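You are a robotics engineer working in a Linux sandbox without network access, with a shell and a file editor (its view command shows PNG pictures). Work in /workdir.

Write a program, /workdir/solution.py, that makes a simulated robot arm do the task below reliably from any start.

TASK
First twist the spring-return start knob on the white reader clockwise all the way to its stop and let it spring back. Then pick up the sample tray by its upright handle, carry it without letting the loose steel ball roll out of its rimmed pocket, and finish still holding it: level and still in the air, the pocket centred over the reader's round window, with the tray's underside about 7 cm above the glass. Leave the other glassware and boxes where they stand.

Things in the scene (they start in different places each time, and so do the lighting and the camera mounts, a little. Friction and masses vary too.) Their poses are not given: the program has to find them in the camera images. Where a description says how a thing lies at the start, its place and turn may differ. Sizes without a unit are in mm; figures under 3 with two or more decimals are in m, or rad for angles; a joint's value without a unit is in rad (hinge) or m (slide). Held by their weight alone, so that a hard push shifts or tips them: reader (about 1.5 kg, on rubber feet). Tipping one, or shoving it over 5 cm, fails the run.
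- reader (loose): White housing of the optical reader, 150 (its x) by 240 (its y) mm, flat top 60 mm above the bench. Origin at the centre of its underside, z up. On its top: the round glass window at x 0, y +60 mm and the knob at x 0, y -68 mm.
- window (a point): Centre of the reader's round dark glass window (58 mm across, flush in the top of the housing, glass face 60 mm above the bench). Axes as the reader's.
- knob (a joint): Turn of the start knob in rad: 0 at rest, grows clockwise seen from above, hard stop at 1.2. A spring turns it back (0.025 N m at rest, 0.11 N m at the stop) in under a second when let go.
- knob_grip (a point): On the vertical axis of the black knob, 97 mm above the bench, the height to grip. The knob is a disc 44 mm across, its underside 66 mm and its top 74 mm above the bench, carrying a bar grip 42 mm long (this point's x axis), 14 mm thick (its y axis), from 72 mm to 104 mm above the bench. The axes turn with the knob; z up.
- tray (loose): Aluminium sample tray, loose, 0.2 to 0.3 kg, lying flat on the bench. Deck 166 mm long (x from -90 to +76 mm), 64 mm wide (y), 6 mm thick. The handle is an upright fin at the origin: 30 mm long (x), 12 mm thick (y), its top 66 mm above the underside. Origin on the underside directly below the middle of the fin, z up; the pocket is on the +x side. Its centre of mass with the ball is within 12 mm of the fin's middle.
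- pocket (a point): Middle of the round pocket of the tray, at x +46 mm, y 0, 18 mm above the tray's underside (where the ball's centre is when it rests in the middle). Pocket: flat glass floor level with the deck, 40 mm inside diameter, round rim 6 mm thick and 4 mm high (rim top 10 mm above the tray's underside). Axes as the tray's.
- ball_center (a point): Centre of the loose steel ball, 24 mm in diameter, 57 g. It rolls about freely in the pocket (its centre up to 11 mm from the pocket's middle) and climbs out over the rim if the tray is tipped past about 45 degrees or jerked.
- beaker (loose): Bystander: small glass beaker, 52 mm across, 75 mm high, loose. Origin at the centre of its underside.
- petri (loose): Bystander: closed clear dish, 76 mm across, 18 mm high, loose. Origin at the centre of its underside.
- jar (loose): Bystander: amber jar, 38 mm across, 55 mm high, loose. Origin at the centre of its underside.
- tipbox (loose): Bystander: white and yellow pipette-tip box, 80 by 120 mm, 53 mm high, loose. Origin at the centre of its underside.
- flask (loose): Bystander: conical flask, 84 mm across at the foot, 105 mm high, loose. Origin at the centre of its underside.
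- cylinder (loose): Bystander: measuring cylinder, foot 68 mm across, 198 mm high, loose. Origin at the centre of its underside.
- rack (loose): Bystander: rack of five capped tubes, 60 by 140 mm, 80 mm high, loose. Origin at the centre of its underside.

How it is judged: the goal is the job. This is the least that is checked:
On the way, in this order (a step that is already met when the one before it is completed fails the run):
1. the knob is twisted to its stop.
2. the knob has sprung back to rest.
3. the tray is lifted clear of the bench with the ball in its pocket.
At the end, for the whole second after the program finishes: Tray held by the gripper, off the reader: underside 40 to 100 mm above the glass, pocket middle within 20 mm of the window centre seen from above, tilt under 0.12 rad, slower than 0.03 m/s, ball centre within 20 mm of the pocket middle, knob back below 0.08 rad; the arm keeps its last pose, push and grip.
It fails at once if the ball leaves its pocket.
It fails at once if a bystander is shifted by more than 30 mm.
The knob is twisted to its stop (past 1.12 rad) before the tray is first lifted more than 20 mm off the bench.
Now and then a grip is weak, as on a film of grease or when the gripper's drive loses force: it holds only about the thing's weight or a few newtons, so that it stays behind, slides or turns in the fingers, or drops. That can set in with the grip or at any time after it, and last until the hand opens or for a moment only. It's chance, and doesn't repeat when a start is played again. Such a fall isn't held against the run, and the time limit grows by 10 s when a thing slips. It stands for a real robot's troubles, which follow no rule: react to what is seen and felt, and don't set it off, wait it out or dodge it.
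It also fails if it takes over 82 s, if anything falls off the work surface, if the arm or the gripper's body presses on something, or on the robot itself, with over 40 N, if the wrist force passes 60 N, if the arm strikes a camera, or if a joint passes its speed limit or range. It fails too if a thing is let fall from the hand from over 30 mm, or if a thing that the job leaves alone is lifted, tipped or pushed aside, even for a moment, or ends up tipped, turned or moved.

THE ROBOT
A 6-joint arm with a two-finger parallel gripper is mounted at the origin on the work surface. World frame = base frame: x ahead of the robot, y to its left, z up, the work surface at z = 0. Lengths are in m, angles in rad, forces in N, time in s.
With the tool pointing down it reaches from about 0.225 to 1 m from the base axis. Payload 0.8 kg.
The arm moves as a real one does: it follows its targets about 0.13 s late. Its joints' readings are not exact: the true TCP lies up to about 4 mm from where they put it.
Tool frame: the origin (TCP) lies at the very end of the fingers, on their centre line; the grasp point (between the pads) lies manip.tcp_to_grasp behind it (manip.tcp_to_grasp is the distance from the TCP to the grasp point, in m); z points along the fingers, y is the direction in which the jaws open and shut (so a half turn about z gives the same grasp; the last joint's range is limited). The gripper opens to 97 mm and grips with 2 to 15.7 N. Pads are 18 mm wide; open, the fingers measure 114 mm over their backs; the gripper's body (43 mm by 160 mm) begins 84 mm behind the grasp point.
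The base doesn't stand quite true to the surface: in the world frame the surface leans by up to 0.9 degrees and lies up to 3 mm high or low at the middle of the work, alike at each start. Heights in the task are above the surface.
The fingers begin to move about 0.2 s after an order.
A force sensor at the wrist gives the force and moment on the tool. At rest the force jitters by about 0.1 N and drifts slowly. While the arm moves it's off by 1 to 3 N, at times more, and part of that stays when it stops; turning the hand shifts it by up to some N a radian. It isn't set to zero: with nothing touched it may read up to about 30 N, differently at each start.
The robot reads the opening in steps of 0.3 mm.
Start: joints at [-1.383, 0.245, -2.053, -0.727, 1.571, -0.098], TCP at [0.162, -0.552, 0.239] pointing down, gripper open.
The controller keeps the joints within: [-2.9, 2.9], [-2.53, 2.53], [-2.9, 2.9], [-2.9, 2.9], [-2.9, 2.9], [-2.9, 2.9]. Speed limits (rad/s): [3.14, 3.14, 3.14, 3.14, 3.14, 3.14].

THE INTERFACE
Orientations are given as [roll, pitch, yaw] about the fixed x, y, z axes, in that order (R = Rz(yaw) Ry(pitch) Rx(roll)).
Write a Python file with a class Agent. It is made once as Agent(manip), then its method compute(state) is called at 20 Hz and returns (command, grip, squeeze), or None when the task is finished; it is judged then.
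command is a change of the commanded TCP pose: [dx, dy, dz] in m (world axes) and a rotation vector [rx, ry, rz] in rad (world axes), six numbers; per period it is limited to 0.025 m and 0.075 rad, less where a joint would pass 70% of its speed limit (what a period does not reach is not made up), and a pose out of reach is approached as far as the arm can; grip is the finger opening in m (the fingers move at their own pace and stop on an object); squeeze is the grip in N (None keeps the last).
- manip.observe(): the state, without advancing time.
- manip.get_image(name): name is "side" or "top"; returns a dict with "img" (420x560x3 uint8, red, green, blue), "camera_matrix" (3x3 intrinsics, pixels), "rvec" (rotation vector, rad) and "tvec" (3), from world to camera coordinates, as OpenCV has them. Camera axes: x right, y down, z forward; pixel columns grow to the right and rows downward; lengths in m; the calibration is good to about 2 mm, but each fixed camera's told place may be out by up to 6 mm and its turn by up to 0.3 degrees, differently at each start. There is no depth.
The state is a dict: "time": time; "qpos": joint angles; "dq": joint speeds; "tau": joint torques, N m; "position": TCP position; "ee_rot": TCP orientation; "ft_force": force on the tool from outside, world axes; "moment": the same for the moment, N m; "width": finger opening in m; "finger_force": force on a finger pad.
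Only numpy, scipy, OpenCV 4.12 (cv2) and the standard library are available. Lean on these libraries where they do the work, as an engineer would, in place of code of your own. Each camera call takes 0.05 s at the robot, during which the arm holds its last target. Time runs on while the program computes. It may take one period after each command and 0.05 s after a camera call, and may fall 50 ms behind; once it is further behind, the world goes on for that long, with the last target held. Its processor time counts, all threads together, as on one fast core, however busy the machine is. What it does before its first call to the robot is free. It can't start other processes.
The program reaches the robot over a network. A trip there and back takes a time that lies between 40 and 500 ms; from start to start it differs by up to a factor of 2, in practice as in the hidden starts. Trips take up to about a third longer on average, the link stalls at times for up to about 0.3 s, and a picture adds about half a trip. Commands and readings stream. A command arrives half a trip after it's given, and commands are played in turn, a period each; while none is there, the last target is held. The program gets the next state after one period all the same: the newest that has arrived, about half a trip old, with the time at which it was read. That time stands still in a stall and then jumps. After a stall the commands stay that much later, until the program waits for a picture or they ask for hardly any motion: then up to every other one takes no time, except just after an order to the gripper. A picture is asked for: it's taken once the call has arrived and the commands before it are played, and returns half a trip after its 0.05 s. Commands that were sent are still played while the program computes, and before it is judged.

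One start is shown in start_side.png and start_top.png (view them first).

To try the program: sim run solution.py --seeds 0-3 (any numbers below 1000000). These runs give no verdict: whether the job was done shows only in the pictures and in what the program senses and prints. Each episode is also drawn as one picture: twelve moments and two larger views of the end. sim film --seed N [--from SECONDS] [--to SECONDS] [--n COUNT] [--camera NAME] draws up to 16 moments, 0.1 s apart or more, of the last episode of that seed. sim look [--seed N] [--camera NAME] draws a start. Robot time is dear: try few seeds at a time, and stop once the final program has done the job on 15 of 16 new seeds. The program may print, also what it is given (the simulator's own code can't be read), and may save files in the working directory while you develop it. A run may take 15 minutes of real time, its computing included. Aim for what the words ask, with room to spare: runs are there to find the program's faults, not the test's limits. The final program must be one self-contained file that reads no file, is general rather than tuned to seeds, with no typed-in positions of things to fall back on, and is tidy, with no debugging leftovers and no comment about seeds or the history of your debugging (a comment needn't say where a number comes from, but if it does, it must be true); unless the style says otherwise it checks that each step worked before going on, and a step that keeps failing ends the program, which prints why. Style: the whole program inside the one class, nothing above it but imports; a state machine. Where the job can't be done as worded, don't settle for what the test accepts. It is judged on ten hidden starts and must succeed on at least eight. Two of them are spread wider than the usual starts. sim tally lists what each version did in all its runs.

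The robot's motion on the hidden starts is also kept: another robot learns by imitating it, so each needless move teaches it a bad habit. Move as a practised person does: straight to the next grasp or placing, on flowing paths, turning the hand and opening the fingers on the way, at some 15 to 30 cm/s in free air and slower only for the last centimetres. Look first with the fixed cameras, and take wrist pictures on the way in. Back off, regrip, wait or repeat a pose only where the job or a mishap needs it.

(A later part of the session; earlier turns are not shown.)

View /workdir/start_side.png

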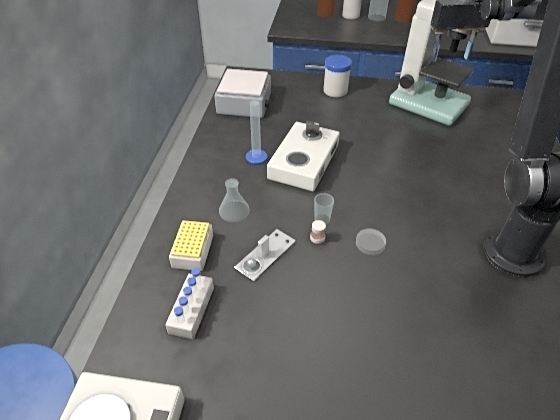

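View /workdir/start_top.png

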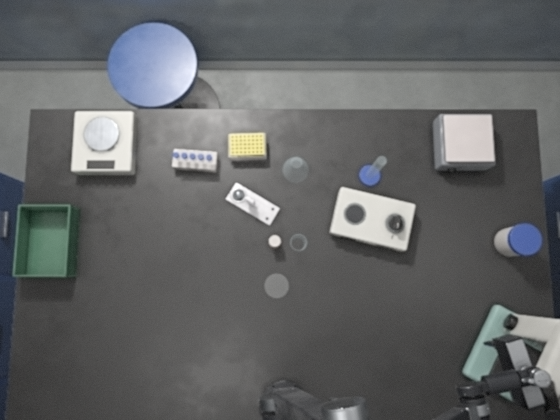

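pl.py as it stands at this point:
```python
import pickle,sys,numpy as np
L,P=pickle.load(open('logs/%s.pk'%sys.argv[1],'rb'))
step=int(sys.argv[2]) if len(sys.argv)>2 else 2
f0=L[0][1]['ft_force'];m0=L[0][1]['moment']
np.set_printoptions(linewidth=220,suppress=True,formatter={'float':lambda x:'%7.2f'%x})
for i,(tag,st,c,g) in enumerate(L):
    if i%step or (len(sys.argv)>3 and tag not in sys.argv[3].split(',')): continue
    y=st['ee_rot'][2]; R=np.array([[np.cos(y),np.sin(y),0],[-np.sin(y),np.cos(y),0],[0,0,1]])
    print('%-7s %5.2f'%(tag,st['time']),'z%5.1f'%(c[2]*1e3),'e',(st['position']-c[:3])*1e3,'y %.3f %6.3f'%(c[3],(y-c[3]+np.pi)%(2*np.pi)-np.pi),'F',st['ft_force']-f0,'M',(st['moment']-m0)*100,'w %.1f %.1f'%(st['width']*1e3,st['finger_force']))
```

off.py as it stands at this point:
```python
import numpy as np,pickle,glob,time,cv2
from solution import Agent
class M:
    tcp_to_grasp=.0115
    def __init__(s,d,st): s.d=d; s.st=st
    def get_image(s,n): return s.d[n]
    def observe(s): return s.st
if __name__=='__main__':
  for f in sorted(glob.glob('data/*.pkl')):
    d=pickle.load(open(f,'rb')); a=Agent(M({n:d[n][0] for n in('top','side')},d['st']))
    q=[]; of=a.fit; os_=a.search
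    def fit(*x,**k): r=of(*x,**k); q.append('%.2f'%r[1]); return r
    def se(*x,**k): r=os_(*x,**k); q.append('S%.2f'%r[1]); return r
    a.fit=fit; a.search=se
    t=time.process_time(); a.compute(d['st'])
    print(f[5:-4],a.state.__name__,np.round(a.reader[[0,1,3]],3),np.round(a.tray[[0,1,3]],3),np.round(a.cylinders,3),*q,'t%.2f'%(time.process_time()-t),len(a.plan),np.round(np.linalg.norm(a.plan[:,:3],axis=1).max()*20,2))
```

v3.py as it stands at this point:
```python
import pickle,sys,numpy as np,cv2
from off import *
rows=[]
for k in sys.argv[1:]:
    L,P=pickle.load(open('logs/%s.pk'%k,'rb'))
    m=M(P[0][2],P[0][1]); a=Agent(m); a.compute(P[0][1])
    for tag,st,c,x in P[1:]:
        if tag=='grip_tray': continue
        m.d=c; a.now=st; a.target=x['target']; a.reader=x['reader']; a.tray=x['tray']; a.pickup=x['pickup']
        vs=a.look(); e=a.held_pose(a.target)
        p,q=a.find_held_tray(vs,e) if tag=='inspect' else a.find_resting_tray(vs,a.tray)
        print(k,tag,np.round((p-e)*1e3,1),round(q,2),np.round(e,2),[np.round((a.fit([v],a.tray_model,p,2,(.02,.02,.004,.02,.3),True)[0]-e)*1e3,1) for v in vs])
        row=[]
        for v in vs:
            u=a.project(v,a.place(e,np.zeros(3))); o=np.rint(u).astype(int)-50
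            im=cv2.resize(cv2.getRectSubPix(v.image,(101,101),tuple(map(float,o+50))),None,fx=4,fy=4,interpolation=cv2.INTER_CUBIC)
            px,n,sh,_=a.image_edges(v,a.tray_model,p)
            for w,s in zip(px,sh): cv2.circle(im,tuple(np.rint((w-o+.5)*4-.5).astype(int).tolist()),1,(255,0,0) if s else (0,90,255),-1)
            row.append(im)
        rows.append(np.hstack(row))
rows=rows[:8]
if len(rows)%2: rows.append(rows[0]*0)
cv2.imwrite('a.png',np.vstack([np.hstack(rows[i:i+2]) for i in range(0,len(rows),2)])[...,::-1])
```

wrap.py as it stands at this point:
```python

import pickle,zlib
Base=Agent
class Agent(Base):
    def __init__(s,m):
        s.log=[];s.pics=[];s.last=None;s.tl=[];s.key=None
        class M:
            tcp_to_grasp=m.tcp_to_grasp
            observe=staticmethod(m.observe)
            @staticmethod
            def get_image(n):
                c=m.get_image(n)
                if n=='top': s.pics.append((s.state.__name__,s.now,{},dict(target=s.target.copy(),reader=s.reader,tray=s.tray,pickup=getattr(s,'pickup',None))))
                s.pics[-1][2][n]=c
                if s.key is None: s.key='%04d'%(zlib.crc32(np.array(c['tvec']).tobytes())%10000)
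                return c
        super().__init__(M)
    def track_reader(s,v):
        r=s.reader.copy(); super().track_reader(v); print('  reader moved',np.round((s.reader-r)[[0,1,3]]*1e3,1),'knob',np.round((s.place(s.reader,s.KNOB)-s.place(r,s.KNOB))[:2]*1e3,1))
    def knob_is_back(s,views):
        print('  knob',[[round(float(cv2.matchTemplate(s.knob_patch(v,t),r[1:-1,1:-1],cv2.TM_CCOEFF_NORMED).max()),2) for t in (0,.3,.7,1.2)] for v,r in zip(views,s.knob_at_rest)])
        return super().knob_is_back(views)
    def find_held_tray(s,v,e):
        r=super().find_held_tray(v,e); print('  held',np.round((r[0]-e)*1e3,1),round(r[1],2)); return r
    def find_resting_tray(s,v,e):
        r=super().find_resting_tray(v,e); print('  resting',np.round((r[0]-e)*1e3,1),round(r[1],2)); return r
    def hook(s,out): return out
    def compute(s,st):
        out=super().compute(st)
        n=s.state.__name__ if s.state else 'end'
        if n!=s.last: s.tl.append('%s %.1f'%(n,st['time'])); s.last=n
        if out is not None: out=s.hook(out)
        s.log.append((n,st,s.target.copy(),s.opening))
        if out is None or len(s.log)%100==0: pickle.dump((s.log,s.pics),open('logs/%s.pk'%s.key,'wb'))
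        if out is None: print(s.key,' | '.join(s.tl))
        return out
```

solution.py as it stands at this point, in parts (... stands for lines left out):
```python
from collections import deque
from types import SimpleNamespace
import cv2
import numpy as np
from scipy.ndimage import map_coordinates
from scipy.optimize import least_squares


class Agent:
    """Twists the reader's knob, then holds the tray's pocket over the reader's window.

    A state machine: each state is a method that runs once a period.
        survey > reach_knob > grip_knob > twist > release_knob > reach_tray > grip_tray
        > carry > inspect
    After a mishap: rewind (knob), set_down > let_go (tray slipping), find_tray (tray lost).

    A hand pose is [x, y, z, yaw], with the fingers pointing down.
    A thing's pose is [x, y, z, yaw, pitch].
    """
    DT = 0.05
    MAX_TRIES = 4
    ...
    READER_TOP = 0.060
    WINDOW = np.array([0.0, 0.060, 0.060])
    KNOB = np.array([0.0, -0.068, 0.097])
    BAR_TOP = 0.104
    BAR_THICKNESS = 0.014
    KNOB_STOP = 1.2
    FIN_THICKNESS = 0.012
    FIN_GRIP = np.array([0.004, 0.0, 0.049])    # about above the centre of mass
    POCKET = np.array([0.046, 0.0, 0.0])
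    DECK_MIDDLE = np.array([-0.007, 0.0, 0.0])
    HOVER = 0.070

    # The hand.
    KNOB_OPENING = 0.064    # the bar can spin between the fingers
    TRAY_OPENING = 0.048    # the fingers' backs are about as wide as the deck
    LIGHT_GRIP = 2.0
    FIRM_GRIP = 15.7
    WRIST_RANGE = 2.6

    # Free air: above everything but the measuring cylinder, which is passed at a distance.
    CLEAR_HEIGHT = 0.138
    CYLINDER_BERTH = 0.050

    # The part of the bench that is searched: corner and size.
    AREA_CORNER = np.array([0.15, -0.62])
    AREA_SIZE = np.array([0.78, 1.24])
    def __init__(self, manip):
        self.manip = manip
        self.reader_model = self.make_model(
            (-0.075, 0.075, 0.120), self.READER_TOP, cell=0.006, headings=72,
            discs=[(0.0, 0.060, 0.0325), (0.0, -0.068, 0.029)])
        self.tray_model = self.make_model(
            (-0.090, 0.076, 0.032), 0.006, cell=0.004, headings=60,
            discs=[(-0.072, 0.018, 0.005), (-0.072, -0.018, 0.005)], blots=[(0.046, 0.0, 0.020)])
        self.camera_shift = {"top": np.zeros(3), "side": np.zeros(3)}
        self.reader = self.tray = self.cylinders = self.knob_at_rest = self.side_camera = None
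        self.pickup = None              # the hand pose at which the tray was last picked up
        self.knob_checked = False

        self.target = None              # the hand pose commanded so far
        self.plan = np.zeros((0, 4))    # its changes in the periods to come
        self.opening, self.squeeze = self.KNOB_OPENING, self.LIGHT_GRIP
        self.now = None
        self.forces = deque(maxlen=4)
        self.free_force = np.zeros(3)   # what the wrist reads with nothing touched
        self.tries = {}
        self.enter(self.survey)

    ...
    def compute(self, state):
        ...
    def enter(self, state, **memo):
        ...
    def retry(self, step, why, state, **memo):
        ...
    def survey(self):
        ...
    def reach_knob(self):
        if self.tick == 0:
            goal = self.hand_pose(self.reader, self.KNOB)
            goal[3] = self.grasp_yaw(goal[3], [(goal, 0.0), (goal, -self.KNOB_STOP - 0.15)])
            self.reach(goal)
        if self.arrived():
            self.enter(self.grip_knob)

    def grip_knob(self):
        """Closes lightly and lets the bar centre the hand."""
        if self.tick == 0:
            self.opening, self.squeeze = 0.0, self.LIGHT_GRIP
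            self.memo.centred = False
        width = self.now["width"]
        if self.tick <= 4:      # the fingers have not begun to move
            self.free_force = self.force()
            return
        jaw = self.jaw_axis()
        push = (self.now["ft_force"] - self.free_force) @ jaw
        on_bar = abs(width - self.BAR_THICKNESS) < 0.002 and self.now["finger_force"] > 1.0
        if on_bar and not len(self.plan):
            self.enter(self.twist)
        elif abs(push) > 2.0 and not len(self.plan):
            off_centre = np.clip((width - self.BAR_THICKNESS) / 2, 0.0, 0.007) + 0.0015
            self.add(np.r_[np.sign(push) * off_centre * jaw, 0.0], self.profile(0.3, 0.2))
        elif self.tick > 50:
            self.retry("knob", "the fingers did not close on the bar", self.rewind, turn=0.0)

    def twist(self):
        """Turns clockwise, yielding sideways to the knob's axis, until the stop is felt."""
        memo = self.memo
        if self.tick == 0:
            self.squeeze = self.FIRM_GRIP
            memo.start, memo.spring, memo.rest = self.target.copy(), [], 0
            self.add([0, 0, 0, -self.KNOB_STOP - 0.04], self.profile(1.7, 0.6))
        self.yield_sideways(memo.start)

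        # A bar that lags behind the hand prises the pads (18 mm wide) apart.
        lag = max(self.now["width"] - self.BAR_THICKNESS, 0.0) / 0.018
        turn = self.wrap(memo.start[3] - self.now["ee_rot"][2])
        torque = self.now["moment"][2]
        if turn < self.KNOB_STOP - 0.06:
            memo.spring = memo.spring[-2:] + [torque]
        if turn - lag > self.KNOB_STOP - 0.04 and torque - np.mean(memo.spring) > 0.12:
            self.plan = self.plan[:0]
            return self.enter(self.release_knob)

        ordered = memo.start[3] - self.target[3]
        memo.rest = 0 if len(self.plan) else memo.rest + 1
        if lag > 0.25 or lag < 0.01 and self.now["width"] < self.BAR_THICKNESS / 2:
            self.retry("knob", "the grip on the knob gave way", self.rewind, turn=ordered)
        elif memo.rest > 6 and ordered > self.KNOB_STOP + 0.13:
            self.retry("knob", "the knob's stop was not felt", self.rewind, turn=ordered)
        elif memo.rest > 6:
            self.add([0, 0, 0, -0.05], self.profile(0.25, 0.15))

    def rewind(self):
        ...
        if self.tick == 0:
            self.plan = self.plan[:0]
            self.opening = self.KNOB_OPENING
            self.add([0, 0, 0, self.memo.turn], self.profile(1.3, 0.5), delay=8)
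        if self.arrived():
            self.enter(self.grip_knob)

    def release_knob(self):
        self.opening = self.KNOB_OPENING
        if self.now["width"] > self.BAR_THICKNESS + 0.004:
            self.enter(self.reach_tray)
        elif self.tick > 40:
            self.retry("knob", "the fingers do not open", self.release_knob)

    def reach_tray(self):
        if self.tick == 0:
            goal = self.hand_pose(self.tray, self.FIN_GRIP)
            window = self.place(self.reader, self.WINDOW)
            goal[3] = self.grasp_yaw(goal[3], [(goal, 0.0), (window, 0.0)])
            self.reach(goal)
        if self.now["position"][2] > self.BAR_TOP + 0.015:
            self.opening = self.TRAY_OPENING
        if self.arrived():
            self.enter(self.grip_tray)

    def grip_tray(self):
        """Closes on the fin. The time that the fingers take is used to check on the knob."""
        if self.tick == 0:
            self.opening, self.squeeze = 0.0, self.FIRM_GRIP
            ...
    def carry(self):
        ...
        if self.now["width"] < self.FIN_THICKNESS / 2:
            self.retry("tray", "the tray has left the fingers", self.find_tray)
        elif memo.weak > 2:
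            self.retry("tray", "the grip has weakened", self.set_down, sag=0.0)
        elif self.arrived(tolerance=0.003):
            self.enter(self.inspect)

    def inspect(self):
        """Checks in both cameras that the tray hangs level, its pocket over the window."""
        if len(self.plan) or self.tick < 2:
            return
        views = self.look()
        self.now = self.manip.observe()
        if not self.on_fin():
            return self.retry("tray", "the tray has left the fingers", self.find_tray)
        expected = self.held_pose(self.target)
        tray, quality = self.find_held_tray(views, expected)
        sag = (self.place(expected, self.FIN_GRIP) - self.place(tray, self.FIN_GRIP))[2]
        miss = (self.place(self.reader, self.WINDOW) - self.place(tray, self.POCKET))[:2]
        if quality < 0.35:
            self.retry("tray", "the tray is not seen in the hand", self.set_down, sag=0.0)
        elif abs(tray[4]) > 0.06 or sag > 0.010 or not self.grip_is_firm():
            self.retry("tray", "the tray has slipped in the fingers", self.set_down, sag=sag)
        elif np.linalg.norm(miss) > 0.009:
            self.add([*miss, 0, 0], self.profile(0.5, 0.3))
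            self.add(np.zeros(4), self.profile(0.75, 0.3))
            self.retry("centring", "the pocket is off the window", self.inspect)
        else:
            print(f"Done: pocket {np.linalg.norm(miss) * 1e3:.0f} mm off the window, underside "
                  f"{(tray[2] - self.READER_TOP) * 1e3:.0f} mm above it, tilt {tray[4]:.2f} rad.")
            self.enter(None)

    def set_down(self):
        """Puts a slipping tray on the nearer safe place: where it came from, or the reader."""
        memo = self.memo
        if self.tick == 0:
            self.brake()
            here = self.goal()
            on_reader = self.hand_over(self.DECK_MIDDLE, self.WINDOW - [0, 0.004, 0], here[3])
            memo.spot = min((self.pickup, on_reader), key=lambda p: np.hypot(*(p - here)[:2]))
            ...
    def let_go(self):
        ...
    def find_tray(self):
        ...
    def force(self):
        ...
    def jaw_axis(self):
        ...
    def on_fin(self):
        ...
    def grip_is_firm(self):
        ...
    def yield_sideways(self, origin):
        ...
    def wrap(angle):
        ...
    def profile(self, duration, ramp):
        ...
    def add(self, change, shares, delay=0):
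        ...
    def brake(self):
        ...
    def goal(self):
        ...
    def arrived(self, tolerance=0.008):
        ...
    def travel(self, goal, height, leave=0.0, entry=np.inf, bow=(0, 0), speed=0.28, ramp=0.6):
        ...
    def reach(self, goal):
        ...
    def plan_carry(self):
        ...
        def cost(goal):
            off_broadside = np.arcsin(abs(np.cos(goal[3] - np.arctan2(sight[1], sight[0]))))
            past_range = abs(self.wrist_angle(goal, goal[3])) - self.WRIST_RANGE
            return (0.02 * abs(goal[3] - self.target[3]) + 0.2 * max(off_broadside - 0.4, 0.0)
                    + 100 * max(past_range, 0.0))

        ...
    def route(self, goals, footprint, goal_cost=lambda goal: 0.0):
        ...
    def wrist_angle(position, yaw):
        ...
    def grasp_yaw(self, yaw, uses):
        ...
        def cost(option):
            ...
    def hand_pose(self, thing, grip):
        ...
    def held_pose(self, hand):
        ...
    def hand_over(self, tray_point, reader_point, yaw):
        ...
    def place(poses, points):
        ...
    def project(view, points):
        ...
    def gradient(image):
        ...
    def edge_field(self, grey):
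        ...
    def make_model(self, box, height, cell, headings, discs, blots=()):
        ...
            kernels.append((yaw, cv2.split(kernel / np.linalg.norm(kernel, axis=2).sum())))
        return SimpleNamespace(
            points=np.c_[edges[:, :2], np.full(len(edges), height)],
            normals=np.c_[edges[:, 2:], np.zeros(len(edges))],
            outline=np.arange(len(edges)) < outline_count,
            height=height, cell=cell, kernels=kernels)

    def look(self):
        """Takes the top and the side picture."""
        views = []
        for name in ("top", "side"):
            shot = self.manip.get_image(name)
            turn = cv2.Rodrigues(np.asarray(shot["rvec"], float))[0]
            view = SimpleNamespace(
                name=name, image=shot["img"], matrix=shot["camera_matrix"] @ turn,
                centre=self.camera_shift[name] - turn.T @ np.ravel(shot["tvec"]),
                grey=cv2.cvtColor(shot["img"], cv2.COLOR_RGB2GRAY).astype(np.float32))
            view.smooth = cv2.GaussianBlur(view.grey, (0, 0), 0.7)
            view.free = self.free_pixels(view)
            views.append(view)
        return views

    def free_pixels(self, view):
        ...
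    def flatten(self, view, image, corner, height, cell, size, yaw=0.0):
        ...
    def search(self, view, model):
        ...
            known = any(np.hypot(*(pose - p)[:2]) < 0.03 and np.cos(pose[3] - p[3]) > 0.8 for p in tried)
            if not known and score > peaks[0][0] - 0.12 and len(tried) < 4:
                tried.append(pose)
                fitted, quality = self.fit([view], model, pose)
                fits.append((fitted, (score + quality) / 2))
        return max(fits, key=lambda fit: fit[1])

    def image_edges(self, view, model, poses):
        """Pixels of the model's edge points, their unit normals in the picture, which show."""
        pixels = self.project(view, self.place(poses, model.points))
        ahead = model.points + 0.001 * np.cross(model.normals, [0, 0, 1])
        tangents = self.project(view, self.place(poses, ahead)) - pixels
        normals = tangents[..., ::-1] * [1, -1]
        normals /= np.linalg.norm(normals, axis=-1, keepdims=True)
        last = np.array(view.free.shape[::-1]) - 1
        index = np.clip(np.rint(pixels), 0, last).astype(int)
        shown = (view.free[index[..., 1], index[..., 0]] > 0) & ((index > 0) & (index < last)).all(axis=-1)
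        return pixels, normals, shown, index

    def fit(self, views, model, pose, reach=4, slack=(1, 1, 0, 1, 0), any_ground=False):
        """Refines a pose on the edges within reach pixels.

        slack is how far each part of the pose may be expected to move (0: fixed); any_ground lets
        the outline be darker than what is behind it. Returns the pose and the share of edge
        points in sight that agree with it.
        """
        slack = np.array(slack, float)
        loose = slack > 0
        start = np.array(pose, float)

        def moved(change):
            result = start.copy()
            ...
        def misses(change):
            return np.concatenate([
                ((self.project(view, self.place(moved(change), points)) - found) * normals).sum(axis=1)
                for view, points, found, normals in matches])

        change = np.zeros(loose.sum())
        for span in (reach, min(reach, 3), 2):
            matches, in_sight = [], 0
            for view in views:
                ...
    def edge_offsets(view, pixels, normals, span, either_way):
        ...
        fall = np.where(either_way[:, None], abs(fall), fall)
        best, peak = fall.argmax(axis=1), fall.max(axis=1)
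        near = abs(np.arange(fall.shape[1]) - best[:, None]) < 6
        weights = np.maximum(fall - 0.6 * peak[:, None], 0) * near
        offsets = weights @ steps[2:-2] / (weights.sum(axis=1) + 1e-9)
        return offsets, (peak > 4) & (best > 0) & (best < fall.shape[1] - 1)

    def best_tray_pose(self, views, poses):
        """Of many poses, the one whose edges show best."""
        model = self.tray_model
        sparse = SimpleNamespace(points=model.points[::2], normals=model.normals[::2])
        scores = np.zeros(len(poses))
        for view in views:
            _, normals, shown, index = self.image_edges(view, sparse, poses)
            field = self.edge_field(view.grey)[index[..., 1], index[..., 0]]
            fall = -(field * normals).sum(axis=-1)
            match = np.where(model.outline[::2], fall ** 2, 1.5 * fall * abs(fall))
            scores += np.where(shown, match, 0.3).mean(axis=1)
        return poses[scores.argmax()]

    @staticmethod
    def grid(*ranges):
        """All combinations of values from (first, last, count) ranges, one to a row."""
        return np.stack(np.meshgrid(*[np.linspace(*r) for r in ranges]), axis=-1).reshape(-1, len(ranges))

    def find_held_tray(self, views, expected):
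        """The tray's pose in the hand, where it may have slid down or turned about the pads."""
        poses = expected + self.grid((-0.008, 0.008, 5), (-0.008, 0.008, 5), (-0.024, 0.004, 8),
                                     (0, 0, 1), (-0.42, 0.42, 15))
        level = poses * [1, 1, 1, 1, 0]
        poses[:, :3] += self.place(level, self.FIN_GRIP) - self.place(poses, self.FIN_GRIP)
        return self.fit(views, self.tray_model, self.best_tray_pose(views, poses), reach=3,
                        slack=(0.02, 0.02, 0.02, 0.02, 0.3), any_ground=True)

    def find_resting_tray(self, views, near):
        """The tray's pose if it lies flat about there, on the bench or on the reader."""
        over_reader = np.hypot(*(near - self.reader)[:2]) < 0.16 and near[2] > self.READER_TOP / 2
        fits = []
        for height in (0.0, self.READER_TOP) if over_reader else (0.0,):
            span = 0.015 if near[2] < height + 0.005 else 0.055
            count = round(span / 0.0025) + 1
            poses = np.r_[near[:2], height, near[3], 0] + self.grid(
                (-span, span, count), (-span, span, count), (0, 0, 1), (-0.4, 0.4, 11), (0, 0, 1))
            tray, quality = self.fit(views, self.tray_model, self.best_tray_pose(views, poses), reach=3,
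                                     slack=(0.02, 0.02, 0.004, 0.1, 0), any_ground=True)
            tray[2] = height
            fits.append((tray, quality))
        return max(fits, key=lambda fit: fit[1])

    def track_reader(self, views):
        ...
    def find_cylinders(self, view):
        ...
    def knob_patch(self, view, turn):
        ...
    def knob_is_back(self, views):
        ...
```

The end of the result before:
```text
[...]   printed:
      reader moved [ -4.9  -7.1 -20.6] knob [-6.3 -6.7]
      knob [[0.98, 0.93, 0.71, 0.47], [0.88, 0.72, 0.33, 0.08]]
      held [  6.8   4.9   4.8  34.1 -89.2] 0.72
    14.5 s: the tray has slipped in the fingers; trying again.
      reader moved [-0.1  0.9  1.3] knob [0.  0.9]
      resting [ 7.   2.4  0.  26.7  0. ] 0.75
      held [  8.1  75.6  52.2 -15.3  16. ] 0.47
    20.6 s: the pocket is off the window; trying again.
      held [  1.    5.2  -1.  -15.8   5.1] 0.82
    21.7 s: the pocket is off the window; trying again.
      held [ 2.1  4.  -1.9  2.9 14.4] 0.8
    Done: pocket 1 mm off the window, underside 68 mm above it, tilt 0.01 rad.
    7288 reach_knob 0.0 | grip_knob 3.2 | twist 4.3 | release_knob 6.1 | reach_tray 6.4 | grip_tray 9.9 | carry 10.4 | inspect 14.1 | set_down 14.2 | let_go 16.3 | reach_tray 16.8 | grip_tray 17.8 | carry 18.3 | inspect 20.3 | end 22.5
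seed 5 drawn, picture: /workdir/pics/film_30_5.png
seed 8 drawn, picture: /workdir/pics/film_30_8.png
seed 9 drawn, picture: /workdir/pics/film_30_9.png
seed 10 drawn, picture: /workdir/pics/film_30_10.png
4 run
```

```bash
cd /workdir; sed -i "s/if tag=='grip_tray': continue/if tag!='inspect': continue/" v3.py; python3 v3.py 7288 4626;  python3 pl.py 0941 1 grip_knob| cut -c1-170; python3 pl.py 0941 3 twist| cut -c1-170
```

View /workdir/a.png

```text
7288 inspect [  6.8   4.9   4.8  34.1 -89.2] 0.72 [ 0.5  -0.26  0.13  6.02  0.  ] [array([  14.5,   -1. ,    4.9,   25.5, -677.2]), array([  8. ,  25.9,  18.6,  14.8, -46.2])]
7288 inspect [  8.1  75.6  52.2 -15.3  16. ] 0.47 [ 0.5  -0.26  0.13  6.05  0.  ] [array([   7.7,   75.3,   52.2,  -19.1, -110. ]), array([  8.1,  75. ,  51.7, -16.3,  15.7])]
7288 inspect [  1.    5.2  -1.  -15.8   5.1] 0.82 [ 0.49 -0.34  0.13  6.05  0.  ] [array([ -3.6,   6.3,  -1.1, -11.1, -40.1]), array([  1.1,   4.5,  -1.5, -14.9,   3.1])]
7288 inspect [ 2.1  4.  -1.9  2.9 14.4] 0.8 [ 0.5  -0.27  0.13  6.05  0.  ] [array([  -1.9,    4.5,   -1.9,    2.5, -101.5]), array([ 2.3,  7.3,  0.3,  1.1, 19.3])]
4626 inspect [  8.3 -10.4 -20.3  21.2 -24.6] 0.85 [0.56 0.36 0.13 6.15 0.  ] [array([  7.5, -10.1, -20.3,  46.7,  12.7]), array([  8.4, -10.2, -19.4,  22.1, -33.7])]
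4626 inspect [  0.8 -15.6 -25.1  14.2 -44.6] 0.74 [0.56 0.36 0.13 6.12 0.  ] [array([   1.5,  -15.2,  -25.1,   16.8, -214.9]), array([  1.2, -10.8, -16.9,  20.1, -51.6])]
4626 inspect [  1.  -13.6 -20.2  16.5 -63.9] 0.78 [0.56 0.36 0.13 6.14 0.  ] [array([  3.6, -16.4, -20.2,  13.8, 164.2]), array([  1.3,  -8.7, -12.6,  22.6, -60.7])]
4626 inspect [  0.3 -15.2 -24.4   6.9 -38. ] 0.7 [0.56 0.36 0.13 6.14 0.  ] [array([   0.5,  -16.6,  -24.4,    3.7, -155.4]), array([  0.6, -10.7, -16.9,  11.7, -41.2])]
grip_knob  3.46 z 85.5 e [   0.74   -0.92    4.18] y 0.199 -0.000 F [   0.34    0.41   -0.15] M [  -8.07   21.39   -0.87] w 63.9 0.0
grip_knob  3.51 z 85.5 e [   0.88   -1.00    2.79] y 0.199 -0.000 F [   0.58    0.19   -0.21] M [  -8.34   21.16   -2.57] w 63.9 0.0
grip_knob  3.56 z 85.5 e [   0.98   -1.06    2.02] y 0.199 -0.000 F [   0.66    0.33   -0.03] M [  -9.97   21.59   -2.53] w 63.9 0.0
grip_knob  3.61 z 85.5 e [   1.04   -1.09    1.72] y 0.199 -0.000 F [   0.68    0.17    0.06] M [  -8.60   21.42   -2.83] w 63.9 0.0
grip_knob  3.66 z 85.5 e [   1.12   -1.12    1.69] y 0.199 -0.000 F [   0.86    0.03    0.08] M [  -7.33   21.06   -2.46] w 63.9 0.0
grip_knob  3.71 z 85.5 e [   1.15   -1.15    1.72] y 0.199 -0.000 F [   0.85    0.15    0.12] M [  -8.39   21.22   -2.89] w 63.9 0.0
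grip_knob  3.76 z 85.5 e [   1.17   -1.16    1.73] y 0.199  0.000 F [   0.84    0.24   -0.02] M [  -8.24   21.39   -2.61] w 59.8 0.0
grip_knob  3.81 z 85.5 e [   1.17   -1.16    1.73] y 0.199 -0.000 F [   0.94    0.21   -0.00] M [  -9.59   20.58   -3.00] w 53.8 0.0
grip_knob  3.86 z 85.5 e [   1.16   -1.16    1.73] y 0.199 -0.000 F [   0.86    0.12    0.25] M [  -8.43   20.31   -3.09] w 46.7 0.0
grip_knob  3.91 z 85.5 e [   1.18   -1.16    1.75] y 0.199 -0.000 F [   0.79    0.20    0.06] M [  -8.98   20.10   -2.03] w 39.6 0.0
grip_knob  3.96 z 85.5 e [   1.17   -1.16    1.73] y 0.199  0.000 F [   0.69    0.35    0.19] M [  -8.45   22.46   -3.68] w 32.2 0.0
grip_knob  4.01 z 85.5 e [   1.24   -1.15    1.65] y 0.199  0.001 F [  -1.36    3.19    3.66] M [  55.36   59.35    1.87] w 28.9 1.9
grip_knob  4.06 z 85.5 e [   1.51   -2.40    1.62] y 0.199  0.001 F [  -1.54    3.71    3.91] M [  63.88   59.89    1.86] w 28.7 2.0
grip_knob  4.11 z 85.5 e [   1.98   -4.72    1.60] y 0.199  0.001 F [  -1.65    3.70    4.30] M [  65.74   58.20    2.49] w 28.7 2.0
grip_knob  4.16 z 85.5 e [   2.44   -6.92    1.54] y 0.199  0.001 F [  -0.74    3.76    4.14] M [  64.86   43.80    1.53] w 28.1 2.0
grip_knob  4.21 z 85.5 e [   2.62   -7.76    1.38] y 0.199  0.002 F [  -0.87    3.56    3.99] M [  62.38   41.14   -0.17] w 27.0 2.0
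grip_knob  4.26 z 85.5 e [   2.44   -6.88    0.99] y 0.199  0.003 F [   0.15    3.76    3.91] M [  63.75   33.47    0.96] w 24.6 2.0
grip_knob  4.31 z 85.5 e [   1.94   -5.11    0.31] y 0.199  0.003 F [   0.63    3.86    4.45] M [  65.40   26.72   -0.67] w 20.5 2.0
grip_knob  4.36 z 85.5 e [   1.38   -3.69   -0.52] y 0.199  0.003 F [   0.48    4.42    3.81] M [  68.99   23.64   -1.63] w 15.8 2.0
grip_knob  4.41 z 85.5 e [   1.24   -4.06   -0.88] y 0.199  0.002 F [   2.78   -0.77    2.08] M [ -26.56  -18.34   -0.74] w 14.2 2.0
grip_knob  4.46 z 85.5 e [   1.49   -5.34   -0.86] y 0.199  0.001 F [   3.11   -1.78    1.20] M [ -45.53  -23.35   -0.93] w 14.2 2.0
grip_knob  4.51 z 85.5 e [   1.62   -6.06   -0.86] y 0.199  0.000 F [   3.58   -2.98    1.10] M [ -63.53  -31.38   -2.23] w 14.2 2.0
grip_knob  4.56 z 85.5 e [   1.60   -6.01   -0.89] y 0.199 -0.001 F [   3.57   -3.15    2.53] M [ -77.36  -30.50   -2.22] w 14.5 2.0
grip_knob  4.61 z 85.5 e [   1.32   -4.92   -0.87] y 0.199 -0.001 F [   4.53   -3.34    1.46] M [ -71.55  -52.11   -3.46] w 16.7 2.0
grip_knob  4.66 z 85.5 e [   0.83   -3.07   -0.82] y 0.199 -0.001 F [   5.91   -2.68   -0.72] M [ -65.41  -72.58    0.08] w 19.4 2.0
grip_knob  4.71 z 85.5 e [   0.38   -1.19   -0.81] y 0.199 -0.000 F [   5.86   -2.58   -1.02] M [ -63.99  -72.33   -2.16] w 21.6 1.9
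grip_knob  4.76 z 85.5 e [   0.10    0.18   -0.81] y 0.199  0.000 F [   5.81   -2.64   -1.21] M [ -62.48  -72.03    1.32] w 22.7 1.9
grip_knob  4.81 z 85.5 e [  -0.00    0.75   -0.80] y 0.199  0.000 F [   5.84   -2.90   -1.06] M [ -66.38  -69.61   -0.49] w 22.9 2.0
grip_knob  4.86 z 85.5 e [  -0.03    0.85   -0.79] y 0.199  0.000 F [   5.68   -2.90   -0.83] M [ -64.44  -72.05    1.30] w 22.9 2.0
grip_knob  4.91 z 85.5 e [  -0.08    1.12   -0.79] y 0.199  0.000 F [   5.85   -2.90   -0.96] M [ -65.21  -70.59   -0.19] w 22.9 2.0
grip_knob  4.96 z 85.5 e [  -0.28    2.11   -0.79] y 0.199  0.000 F [   5.76   -2.64   -0.88] M [ -65.14  -70.89   -0.60] w 22.9 2.0
grip_knob  5.01 z 85.5 e [  -0.63    3.78   -0.81] y 0.199  0.000 F [   5.78   -2.82   -1.09] M [ -63.41  -72.55   -0.69] w 22.9 2.0
grip_knob  5.06 z 85.5 e [  -0.97    5.47   -0.80] y 0.199  0.000 F [   5.92   -2.94   -1.02] M [ -63.20  -70.22   -2.18] w 22.9 1.9
grip_knob  5.11 z 85.5 e [  -1.15    6.43   -0.79] y 0.199  0.000 F [   5.65   -2.94   -1.06] M [ -66.42  -69.92   -0.35] w 22.9 1.9
grip_knob  5.16 z 85.5 e [  -1.22    6.70   -0.80] y 0.199  0.002 F [   5.68   -2.96   -0.84] M [ -64.32  -67.60   -1.15] w 22.9 1.9
grip_knob  5.21 z 85.5 e [  -1.42    6.77   -0.82] y 0.199  0.003 F [   5.05   -3.20    0.18] M [ -71.06  -62.89   -1.68] w 22.7 2.0
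grip_knob  5.26 z 85.5 e [  -1.67    7.06   -0.78] y 0.199  0.003 F [   5.35   -2.76   -1.41] M [ -66.07  -65.08   -2.75] w 21.3 2.0
grip_knob  5.31 z 85.5 e [  -2.07    8.02   -0.71] y 0.199  0.004 F [   4.68   -3.27   -1.98] M [ -72.51  -56.87   -1.46] w 19.9 2.0
grip_knob  5.36 z 85.5 e [  -2.43    9.21   -0.64] y 0.199  0.004 F [   4.83   -3.09   -2.37] M [ -63.91  -54.51   -3.55] w 19.1 1.9
grip_knob  5.41 z 85.5 e [  -2.65    9.69   -0.58] y 0.199  0.004 F [   4.73   -3.29   -2.53] M [ -70.71  -51.89   -2.75] w 18.3 2.0
grip_knob  5.46 z 85.5 e [  -2.73    9.15   -0.46] y 0.199  0.004 F [   4.22   -2.91   -2.88] M [ -67.09  -40.03   -2.95] w 16.7 1.9
twist    5.51 z 85.5 e [  -2.68    7.76   -0.18] y 0.199  0.005 F [   2.38   -0.90   -2.81] M [ -26.88   -8.29   -2.84] w 14.2 2.0
twist    5.66 z 85.5 e [  -2.43    6.20   -0.25] y 0.179  0.025 F [  -0.46    6.97   -0.97] M [ 102.25   36.03    1.12] w 13.9 15.7
twist    5.81 z 85.5 e [  -2.02    5.08   -0.30] y 0.098  0.099 F [  -2.59    9.11    4.06] M [ 137.02   90.14    8.61] w 13.9 15.7
twist    5.96 z 85.5 e [  -1.68    4.31   -0.29] y -0.044  0.185 F [  -2.19    9.47    3.70] M [ 155.07   78.73    9.70] w 13.9 15.7
twist    6.11 z 85.5 e [  -1.33    3.56   -0.28] y -0.205  0.228 F [  -1.20    8.30    3.05] M [ 141.07   48.94   10.18] w 13.9 15.7
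twist    6.26 z 85.5 e [  -1.17    2.73   -0.26] y -0.367  0.236 F [   0.12    8.69    2.27] M [ 140.12   20.69   10.03] w 13.9 15.7
twist    6.41 z 85.5 e [  -1.22    1.81   -0.24] y -0.529  0.235 F [   1.65    6.82    0.44] M [ 124.81   -3.28   10.62] w 13.9 15.7
twist    6.56 z 85.5 e [  -1.37    0.87   -0.21] y -0.690  0.234 F [   2.34    6.13   -2.60] M [ 109.61  -22.58   10.80] w 13.9 15.7
twist    6.71 z 85.5 e [  -1.65    0.01   -0.17] y -0.849  0.230 F [   3.27    4.30   -3.86] M [  89.51  -36.19   11.64] w 13.9 15.7
twist    6.86 z 85.5 e [  -1.82   -0.60   -0.15] y -0.975  0.194 F [   1.84    2.77   -4.35] M [  73.56  -46.64   12.68] w 13.9 15.7
twist    7.01 z 85.5 e [  -1.84   -0.56   -0.14] y -1.032  0.110 F [   2.83    2.21   -5.69] M [  42.61  -56.23   12.48] w 13.9 15.7
twist    7.16 z 85.5 e [  -1.95   -0.53   -0.13] y -1.041  0.033 F [   2.68    1.54   -5.85] M [  36.56  -59.35   12.34] w 13.9 15.7
```

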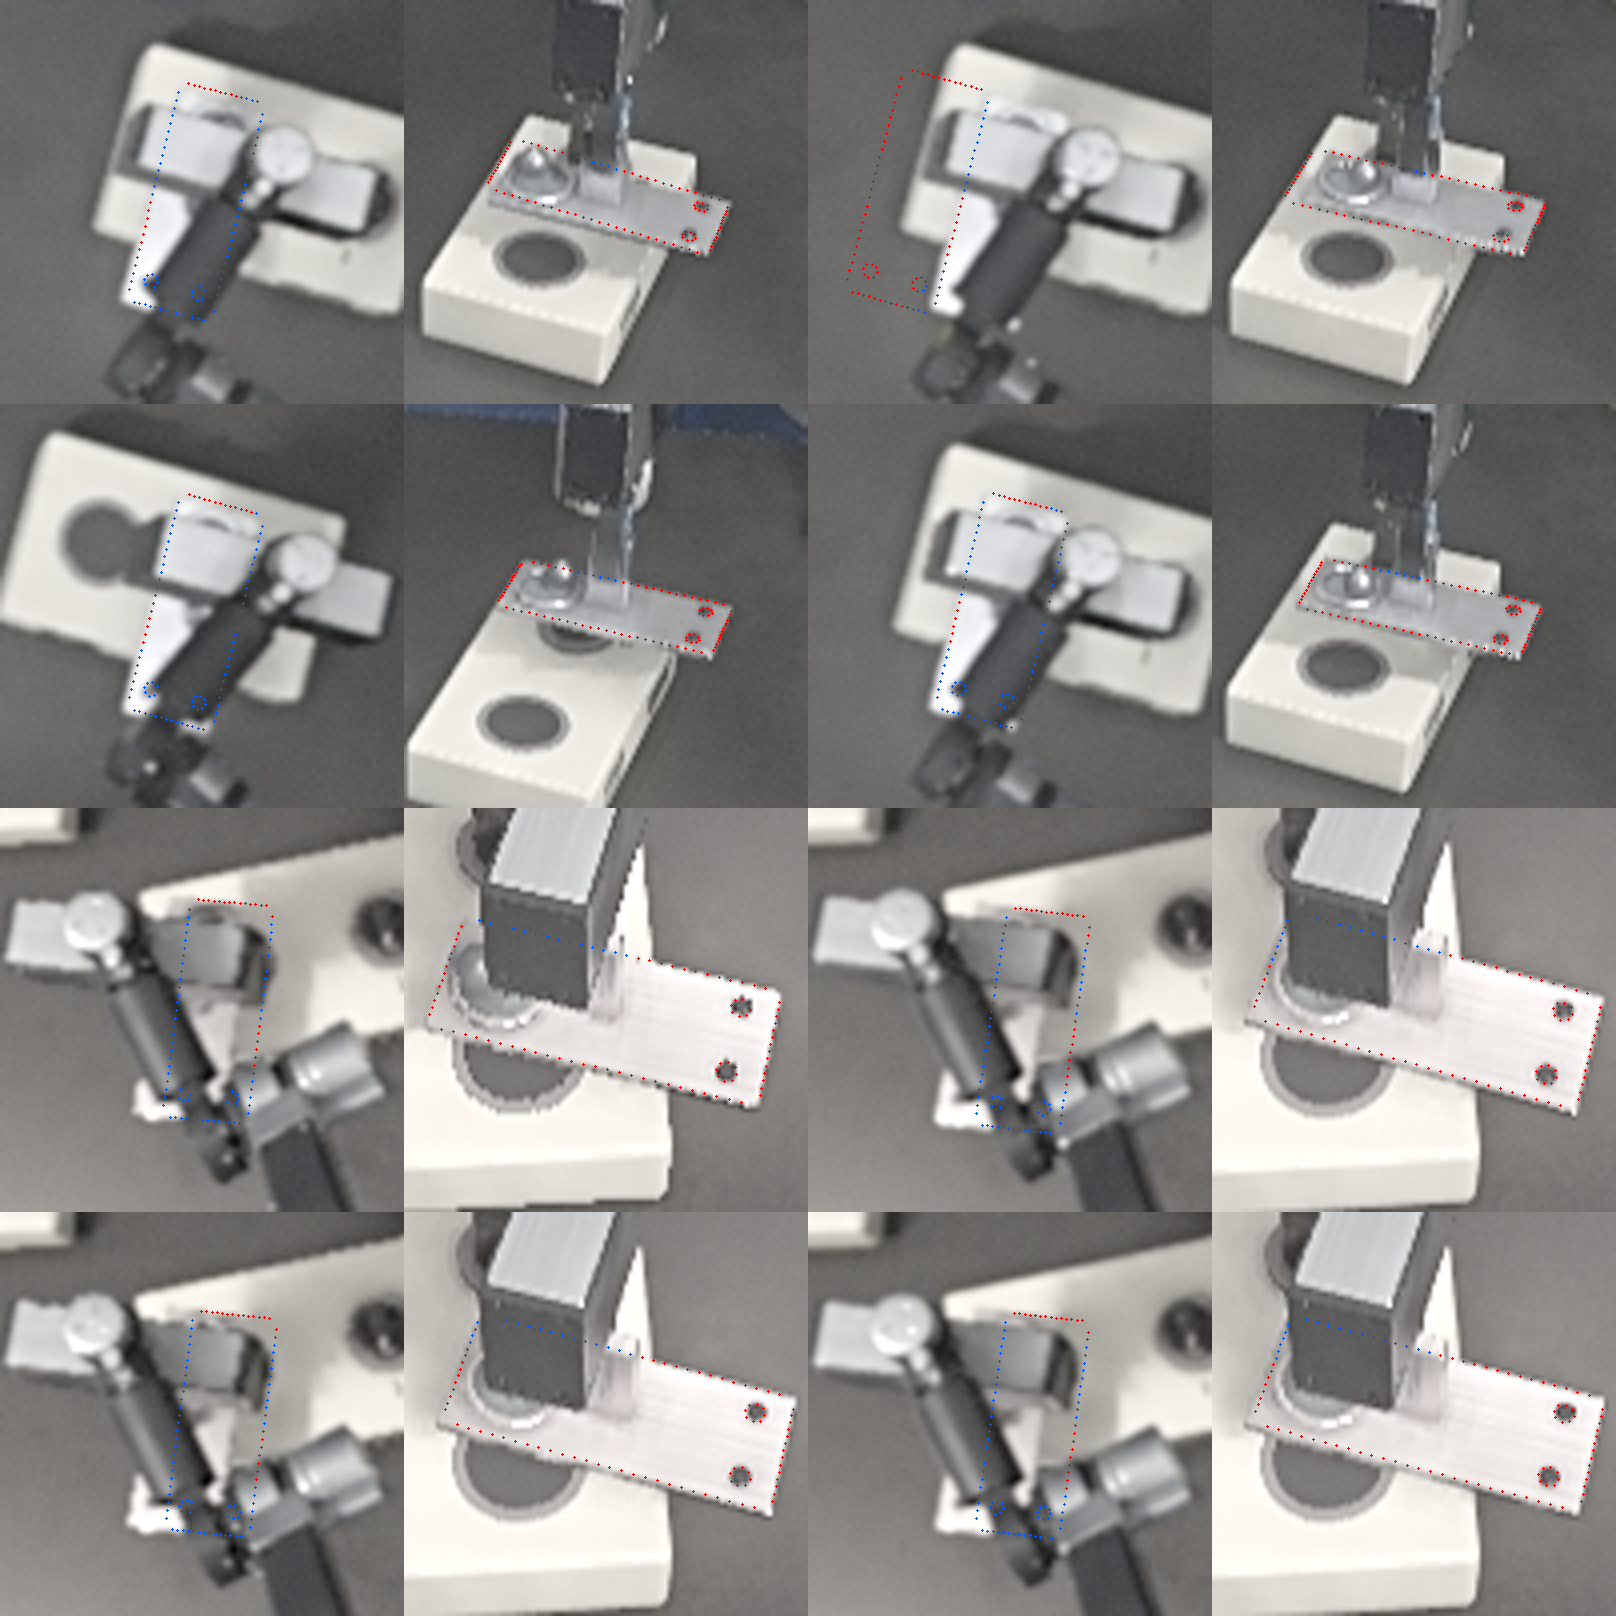

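```bash
cd /workdir; cat > ed.py <<'E'
import re
s=open('solution.py').read()
def rep(a,b):
    global s
    assert s.count(a)==1,(s.count(a),a)
    s=s.replace(a,b)
def meth(name,new):
    global s
    m=re.search(r'    def %s\(.*?(?=\n    (?:def |@static|# ---)|\Z)'%name,s,re.S)
    s=s[:m.start()]+new.strip('\n')+'\n'+s[m.end():]
def save(): open('solution.py','w').write(s)
E
python3 - <<'E'
from ed import *
meth('grip_knob','''
    def grip_knob(self):
        """Closes lightly; if one finger meets the bar first, moves over to centre the hand."""
        memo = self.memo
        if self.tick == 0:
            self.opening, self.squeeze = 0.0, self.LIGHT_GRIP
            memo.touching, memo.next_move = 0, 0
        if self.tick <= 4:      # the fingers have not begun to move
            self.free_force = self.force()
            return
        memo.touching = memo.touching + 1 if self.now["finger_force"] > self.LIGHT_GRIP / 2 else 0
        gap = self.now["width"] - self.BAR_THICKNESS
        if memo.touching >= 2 and self.tick >= memo.next_move and -0.003 < gap < 0.035:
            jaw, bar = self.feel_bar()
            if memo.next_move == 0:
                self.camera_errors = [(jaw, (bar - self.place(self.reader, self.KNOB)) @ jaw)]
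            offset = (bar - self.now["position"]) @ jaw
            self.add(np.r_[offset * jaw, 0.0], self.profile(0.25, 0.15))
            memo.next_move = self.tick + 14
        if memo.next_move and -0.003 < gap < 0.005:
            self.enter(self.twist)
        elif self.tick > 55:
            self.retry("knob", "the fingers did not close on the bar", self.rewind, turn=0.0)
''')
meth('release_knob','''
    def release_knob(self):
        """Lets the knob spring back. The time that the fingers take is used for a look."""
        if self.tick == 0:
            self.opening = self.KNOB_OPENING
            self.memo.felt = self.feel_bar()
        elif self.tick == 1:
            self.track_reader(self.look())
            jaw, bar = self.memo.felt
            self.camera_errors.append((jaw, (bar - self.place(self.reader, self.KNOB)) @ jaw))
            self.calibrate()
        elif self.now["width"] > self.BAR_THICKNESS + 0.004:
            self.enter(self.reach_tray)
        elif self.tick > 40:
            print("Giving up: the fingers do not open.")
            self.enter(None)
''')
meth('jaw_axis','''
    def feel_bar(self):
        """The jaws' axis, and a point in the mid-plane of the bar that a finger is touching."""
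        jaw = np.array([-np.sin(self.target[3]), np.cos(self.target[3]), 0.0])
        push = (self.now["ft_force"] - self.free_force) @ jaw
        gap = max(self.now["width"] - self.BAR_THICKNESS, 0.0)
        return jaw, self.now["position"] + jaw * (np.sign(push) * gap / 2 + push / self.STIFFNESS)

    def calibrate(self):
        """Shifts all that was seen by the cameras' error, felt across the bar in two directions."""
        axes, errors = zip(*self.camera_errors)
        shift = np.linalg.lstsq(np.array(axes), np.clip(errors, -0.014, 0.014), rcond=0.1)[0]
        self.camera_shift = {name: old + shift for name, old in self.camera_shift.items()}
        self.cylinders = [cylinder + shift[:2] for cylinder in self.cylinders]
        self.reader = self.reader + np.r_[shift, 0, 0]
        self.tray = self.tray + np.r_[shift, 0, 0]
''')
rep("    WRIST_RANGE = 2.6\n","    WRIST_RANGE = 2.6\n    STIFFNESS = 3000.0      # sideways, N/m: give that the joints' readings don't show\n")
rep("        self.knob_checked = False\n","        self.camera_errors = []         # (direction, felt minus seen place of the knob along it)\n        self.knob_checked = False\n")
meth('inspect','''
    def inspect(self):
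        """Checks in the side picture that the tray hangs level, its pocket over the window."""
        if len(self.plan):
            return
        side, = self.look(["side"])
        self.now = self.manip.observe()
        if not self.on_fin():
            return self.retry("tray", "the tray has left the fingers", self.find_tray)
        if not self.grip_is_firm():
            return self.retry("tray", "the grip has weakened", self.set_down, sag=0.0)
        expected = self.held_pose(self.target)
        tray, quality = self.find_held_tray(side, expected)
        sag = (self.place(expected, self.FIN_GRIP) - self.place(tray, self.FIN_GRIP))[2]
        miss = (self.place(self.reader, self.WINDOW) - self.place(tray, self.POCKET))[:2]
        if quality < 0.4:
            self.retry("tray", "the tray is not seen in the hand", self.set_down, sag=0.0)
        elif abs(tray[4]) > 0.07 or sag > 0.012:
            self.retry("tray", "the tray has slipped in the fingers", self.set_down, sag=sag)
        elif np.linalg.norm(miss) > 0.009:
            self.add([*miss, 0, 0], self.profile(0.5, 0.3))
            self.add(np.zeros(4), self.profile(0.75, 0.3))
            self.retry("centring", "the pocket is off the window", self.inspect)
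        else:
            print(f"Done: pocket {np.linalg.norm(miss) * 1e3:.0f} mm off the window, underside "
                  f"{(tray[2] - self.READER_TOP) * 1e3:.0f} mm above it, tilt {tray[4]:.2f} rad.")
            self.enter(None)
''')
rep('''    def look(self):
        """Takes the top and the side picture."""
        views = []
        for name in ("top", "side"):''','''    def look(self, names=("top", "side")):
        """Takes a picture with each of these cameras."""
        views = []
        for name in names:''')
meth('image_edges','''
    def image_edges(self, view, model, poses):
        """Pixels of the model's edge points, their unit normals in the picture, and which show.

        Where a side wall is in sight its upper and lower edge can't be told apart: the middle of
        a thin wall is taken, and a tall one is left out.
        """
        pixels = self.project(view, self.place(poses, model.points))
        ahead = model.points + 0.001 * np.cross(model.normals, [0, 0, 1])
        normals = (self.project(view, self.place(poses, ahead)) - pixels)[..., ::-1] * [1, -1]
        normals /= np.linalg.norm(normals, axis=-1, keepdims=True)
        feet = self.project(view, self.place(poses, model.points * [1, 1, 0]))
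        wall = np.maximum(((feet - pixels) * normals).sum(axis=-1), 0.0) * model.outline
        last = np.array(view.free.shape[::-1]) - 1
        index = np.clip(np.rint(pixels), 0, last).astype(int)
        shown = (view.free[index[..., 1], index[..., 0]] > 0) & ((index > 0) & (index < last)).all(axis=-1)
        if model.height > 0.01:
            return pixels, normals, shown & (wall < 1.0)
        return pixels + normals * wall[..., None] / 2, normals, shown
''')
meth('fit','''
    def fit(self, views, model, pose, reach=4, freedoms=np.eye(5)[[0, 1, 3]], any_ground=False):
        """Refines a pose on the edges within reach pixels.

        The pose may change along the rows of freedoms; any_ground lets the outline be darker than
        what is behind it. Returns the pose and the share of edge points in sight that agree.
        """
        def misses(change):
            return np.concatenate([
                ((self.project(view, self.place(pose + change @ freedoms, points)) - found) * normals).sum(axis=1)
                for view, points, found, normals in matches])

        for span in (reach, min(reach, 3), 2):
            matches, in_sight = [], 0
            for view in views:
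                pixels, normals, shown = self.image_edges(view, model, pose)
                offsets, found = self.edge_offsets(view, pixels, normals, span, model.outline & any_ground)
                use = shown & found
                points = model.points[use]
                seen_at = self.project(view, self.place(pose, points)) + (normals * offsets[:, None])[use]
                matches.append((view, points, seen_at, normals[use]))
                in_sight += shown.sum()
            change = least_squares(lambda c: np.r_[misses(c), 10 * c], np.zeros(len(freedoms)),
                                   loss="cauchy", f_scale=span / 4, x_scale=0.01, ftol=1e-4).x
            agreeing = (abs(misses(change)) < 0.9).sum()
            pose = pose + change @ freedoms
        return pose, agreeing / max(in_sight, 0.4 * len(model.points) * len(views))
''')
meth('best_tray_pose','''
    def best_tray_pose(self, views, poses):
        """Of many poses, the one whose edges show best."""
        full = self.tray_model
        model = SimpleNamespace(points=full.points[::2], normals=full.normals[::2],
                                outline=full.outline[::2], height=full.height)
        scores = np.zeros(len(poses))
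        for view in views:
            pixels, normals, shown = self.image_edges(view, model, poses)
            field = cv2.remap(self.edge_field(view.grey), pixels.astype(np.float32), None, cv2.INTER_LINEAR)
            fall = -(field * normals).sum(axis=-1)
            match = np.where(model.outline, fall ** 2, 1.5 * fall * abs(fall))
            scores += np.where(shown, match, 0.3).mean(axis=1)
        return poses[scores.argmax()]
''')
meth('find_held_tray','''
    def find_held_tray(self, view, expected):
        """The tray's pose in the hand. The jaws leave it free to slide and turn in their plane."""
        along = np.array([np.cos(expected[3]), np.sin(expected[3]), 0, 0, 0])
        slide_down = np.array([0, 0, -1, 0, 0])
        swing = np.array([0, 0, 0, 0, 1]) - self.FIN_GRIP[2] * along
        freedoms = np.array([along, slide_down, swing])
        poses = expected + self.grid((-0.012, 0.012, 9), (-0.009, 0.027, 13), (-0.45, 0.45, 19)) @ freedoms
        return self.fit([view], self.tray_model, self.best_tray_pose([view], poses), reach=2,
                        freedoms=freedoms, any_ground=True)
''')
rep('''            tray, quality = self.fit(views, self.tray_model, self.best_tray_pose(views, poses), reach=3,
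                                     slack=(0.02, 0.02, 0.004, 0.1, 0), any_ground=True)
            tray[2] = height
            fits.append((tray, quality))
''','''            fits.append(self.fit(views, self.tray_model, self.best_tray_pose(views, poses), reach=3,
                                 any_ground=True))
''')
rep("off_broadside - 0.4","off_broadside - 0.25")
save()
E
python3 - <<'E'
s=open('wrap.py').read()
s=s.replace("if n=='top': s.pics","if n=='top' or s.state.__name__=='inspect': s.pics").replace("reader=s.reader,","reader=s.reader,shift=dict(s.camera_shift),")
s=s.replace("    def hook","    def calibrate(s):\n        r=s.reader; super().calibrate(); print('  calib',np.round((s.reader-r)[:2]*1e3,1),np.round([e[1]*1e3 for e in s.camera_errors],1))\n    def hook")
open('wrap.py','w').write(s)
E
cat > v3.py <<'E'
import pickle,sys,numpy as np,cv2
from off import *
rows=[]
for k in sys.argv[1:]:
    L,P=pickle.load(open('logs/%s.pk'%k,'rb'))
    m=M(P[0][2],P[0][1]); a=Agent(m); a.compute(P[0][1])
    for tag,st,c,x in P[1:]:
        if tag not in('inspect','find_tray'): continue
        m.d=c; a.now=st; a.target=x['target']; a.reader=x['reader']; a.tray=x['tray']; a.pickup=x['pickup']; a.camera_shift=x.get('shift',a.camera_shift)
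        e=a.held_pose(a.target)
        if tag=='inspect': vs=a.look(['side']); p,q=a.find_held_tray(vs[0],e)
        else: vs=a.look(); p,q=a.find_resting_tray(vs,e)
        print(k,tag,np.round((p-e)*1e3,1),round(q,2),np.round(e,2))
        for v in vs:
            u=a.project(v,a.place(e,np.zeros(3))); o=np.rint(u).astype(int)-60
            im=cv2.resize(cv2.getRectSubPix(v.image,(121,121),tuple(map(float,o+60))),None,fx=3,fy=3,interpolation=cv2.INTER_CUBIC)
            px,n,sh=a.image_edges(v,a.tray_model,p)
            for w,s in zip(px,sh): cv2.circle(im,tuple(np.rint((w-o+.5)*3-.5).astype(int).tolist()),1,(255,0,0) if s else (0,90,255),-1)
            cv2.putText(im,k+' '+tag,(3,14),0,.5,(255,255,0)); rows.append(im)
rows=rows[:20]
while len(rows)%5: rows.append(rows[0]*0)
cv2.imwrite('a.png',np.vstack([np.hstack(rows[i:i+5]) for i in range(0,len(rows),5)])[...,::-1])
E
python3 off.py | sed -E 's/.*\]\] //' | paste - -;python3 v3.py 1207 7450 7523 3990 0941 7288 4626
```

```text
0.97 0.68 S0.91 0.79 1.00 S0.89 t1.03 73 0.32	0.97 0.63 S0.91 0.81 1.00 S0.88 t1.10 55 0.31
0.99 0.67 S0.92 0.74 1.00 S0.90 t0.92 74 0.32	0.96 0.67 S0.92 0.76 0.95 S0.86 t0.78 53 0.31
0.98 0.77 S0.92 0.71 0.95 S0.88 t0.91 74 0.32	0.92 0.78 S0.90 0.75 0.98 S0.90 t0.98 54 0.31
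1.00 0.68 S0.92 0.81 1.00 S0.90 t0.93 50 0.32	0.97 0.68 S0.92 0.77 1.00 S0.89 t1.13 57 0.31
0.84 0.70 S0.85 0.71 1.00 S0.90 t1.00 76 0.31	1.00 0.75 S0.93 0.88 1.00 S0.89 t1.11 80 0.32
0.96 0.66 S0.91 0.81 1.00 S0.88 t1.03 85 0.32	0.93 0.67 S0.89 0.82 1.00 S0.90 t1.04 78 0.32
0.99 0.77 S0.92 0.81 1.00 S0.88 t1.12 73 0.31	0.96 0.69 S0.88 0.80 1.00 S0.90 t1.07 59 0.31
0.98 0.73 S0.93 0.78 1.00 S0.89 t1.10 80 0.32	0.96 0.75 S0.90 0.85 1.00 S0.88 t1.07 48 0.31
0.96 0.78 S0.91 0.70 1.00 S0.88 t1.11 78 0.32	0.94 0.76 S0.89 0.85 1.00 S0.89 t1.07 48 0.32
0.98 0.71 S0.92 0.75 1.00 S0.90 t1.13 71 0.32	0.97 0.68 S0.92 0.83 1.00 S0.90 t0.85 39 0.31
1207 inspect [-3.7  6.5  4.5  0.  12.8] 0.84 [ 0.57 -0.23  0.13  2.08  0.  ]
7450 inspect [-1.6  0.7  0.2  0.  -2.4] 0.91 [ 0.38 -0.09  0.13  5.86  0.  ]
7523 inspect [ 2.2 -0.9  2.3  0.  18.2] 0.99 [0.5  0.22 0.13 5.89 0.  ]
3990 inspect [ 1.8 -0.7  8.7  0.   6.1] 0.86 [0.51 0.35 0.13 2.77 0.  ]
0941 inspect [-6.3  2.2  8.3  0.  14.9] 0.93 [ 0.46 -0.11  0.13  5.95  0.  ]
7288 inspect [  6.4  -1.7   1.7   0.  -87.6] 0.75 [ 0.5  -0.26  0.13  6.02  0.  ]
7288 find_tray [ 24.4  -8.2   4.3 273.4   0. ] 0.46 [ 0.55 -0.29  0.06  7.42  0.  ]
7288 inspect [ 1.9 -0.5 -4.8  0.   7.9] 0.84 [ 0.5  -0.26  0.13  6.05  0.  ]
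7288 inspect [ 1.4 -0.3 -5.6  0.   1.4] 0.91 [ 0.49 -0.34  0.13  6.05  0.  ]
7288 inspect [   1.1   -0.3   12.7    0.  -223.3] 0.69 [ 0.5  -0.27  0.13  6.05  0.  ]
4626 inspect [ 8.1 -1.1 -5.6  0.  48.8] 0.85 [0.56 0.36 0.13 6.15 0.  ]
4626 find_tray [-52.6 -22.  -55.9 310.2   0. ] 0.39 [0.62 0.35 0.06 7.75 0.  ]
4626 inspect [ 1.3 -0.2  1.1  0.  11.9] 0.81 [0.56 0.36 0.13 6.12 0.  ]
4626 find_tray [ 2.5  2.1  4.2 22.5  0. ] 0.7 [0.62 0.35 0.06 6.12 0.  ]
4626 inspect [ 1.2 -0.2  1.2  0.  16. ] 0.81 [0.56 0.36 0.13 6.14 0.  ]
4626 find_tray [ 1.9  2.1  4.2 14.   0. ] 0.71 [0.62 0.35 0.06 6.14 0.  ]
4626 inspect [ 0.7 -0.1  1.1  0.  13. ] 0.8 [0.56 0.36 0.13 6.14 0.  ]
```

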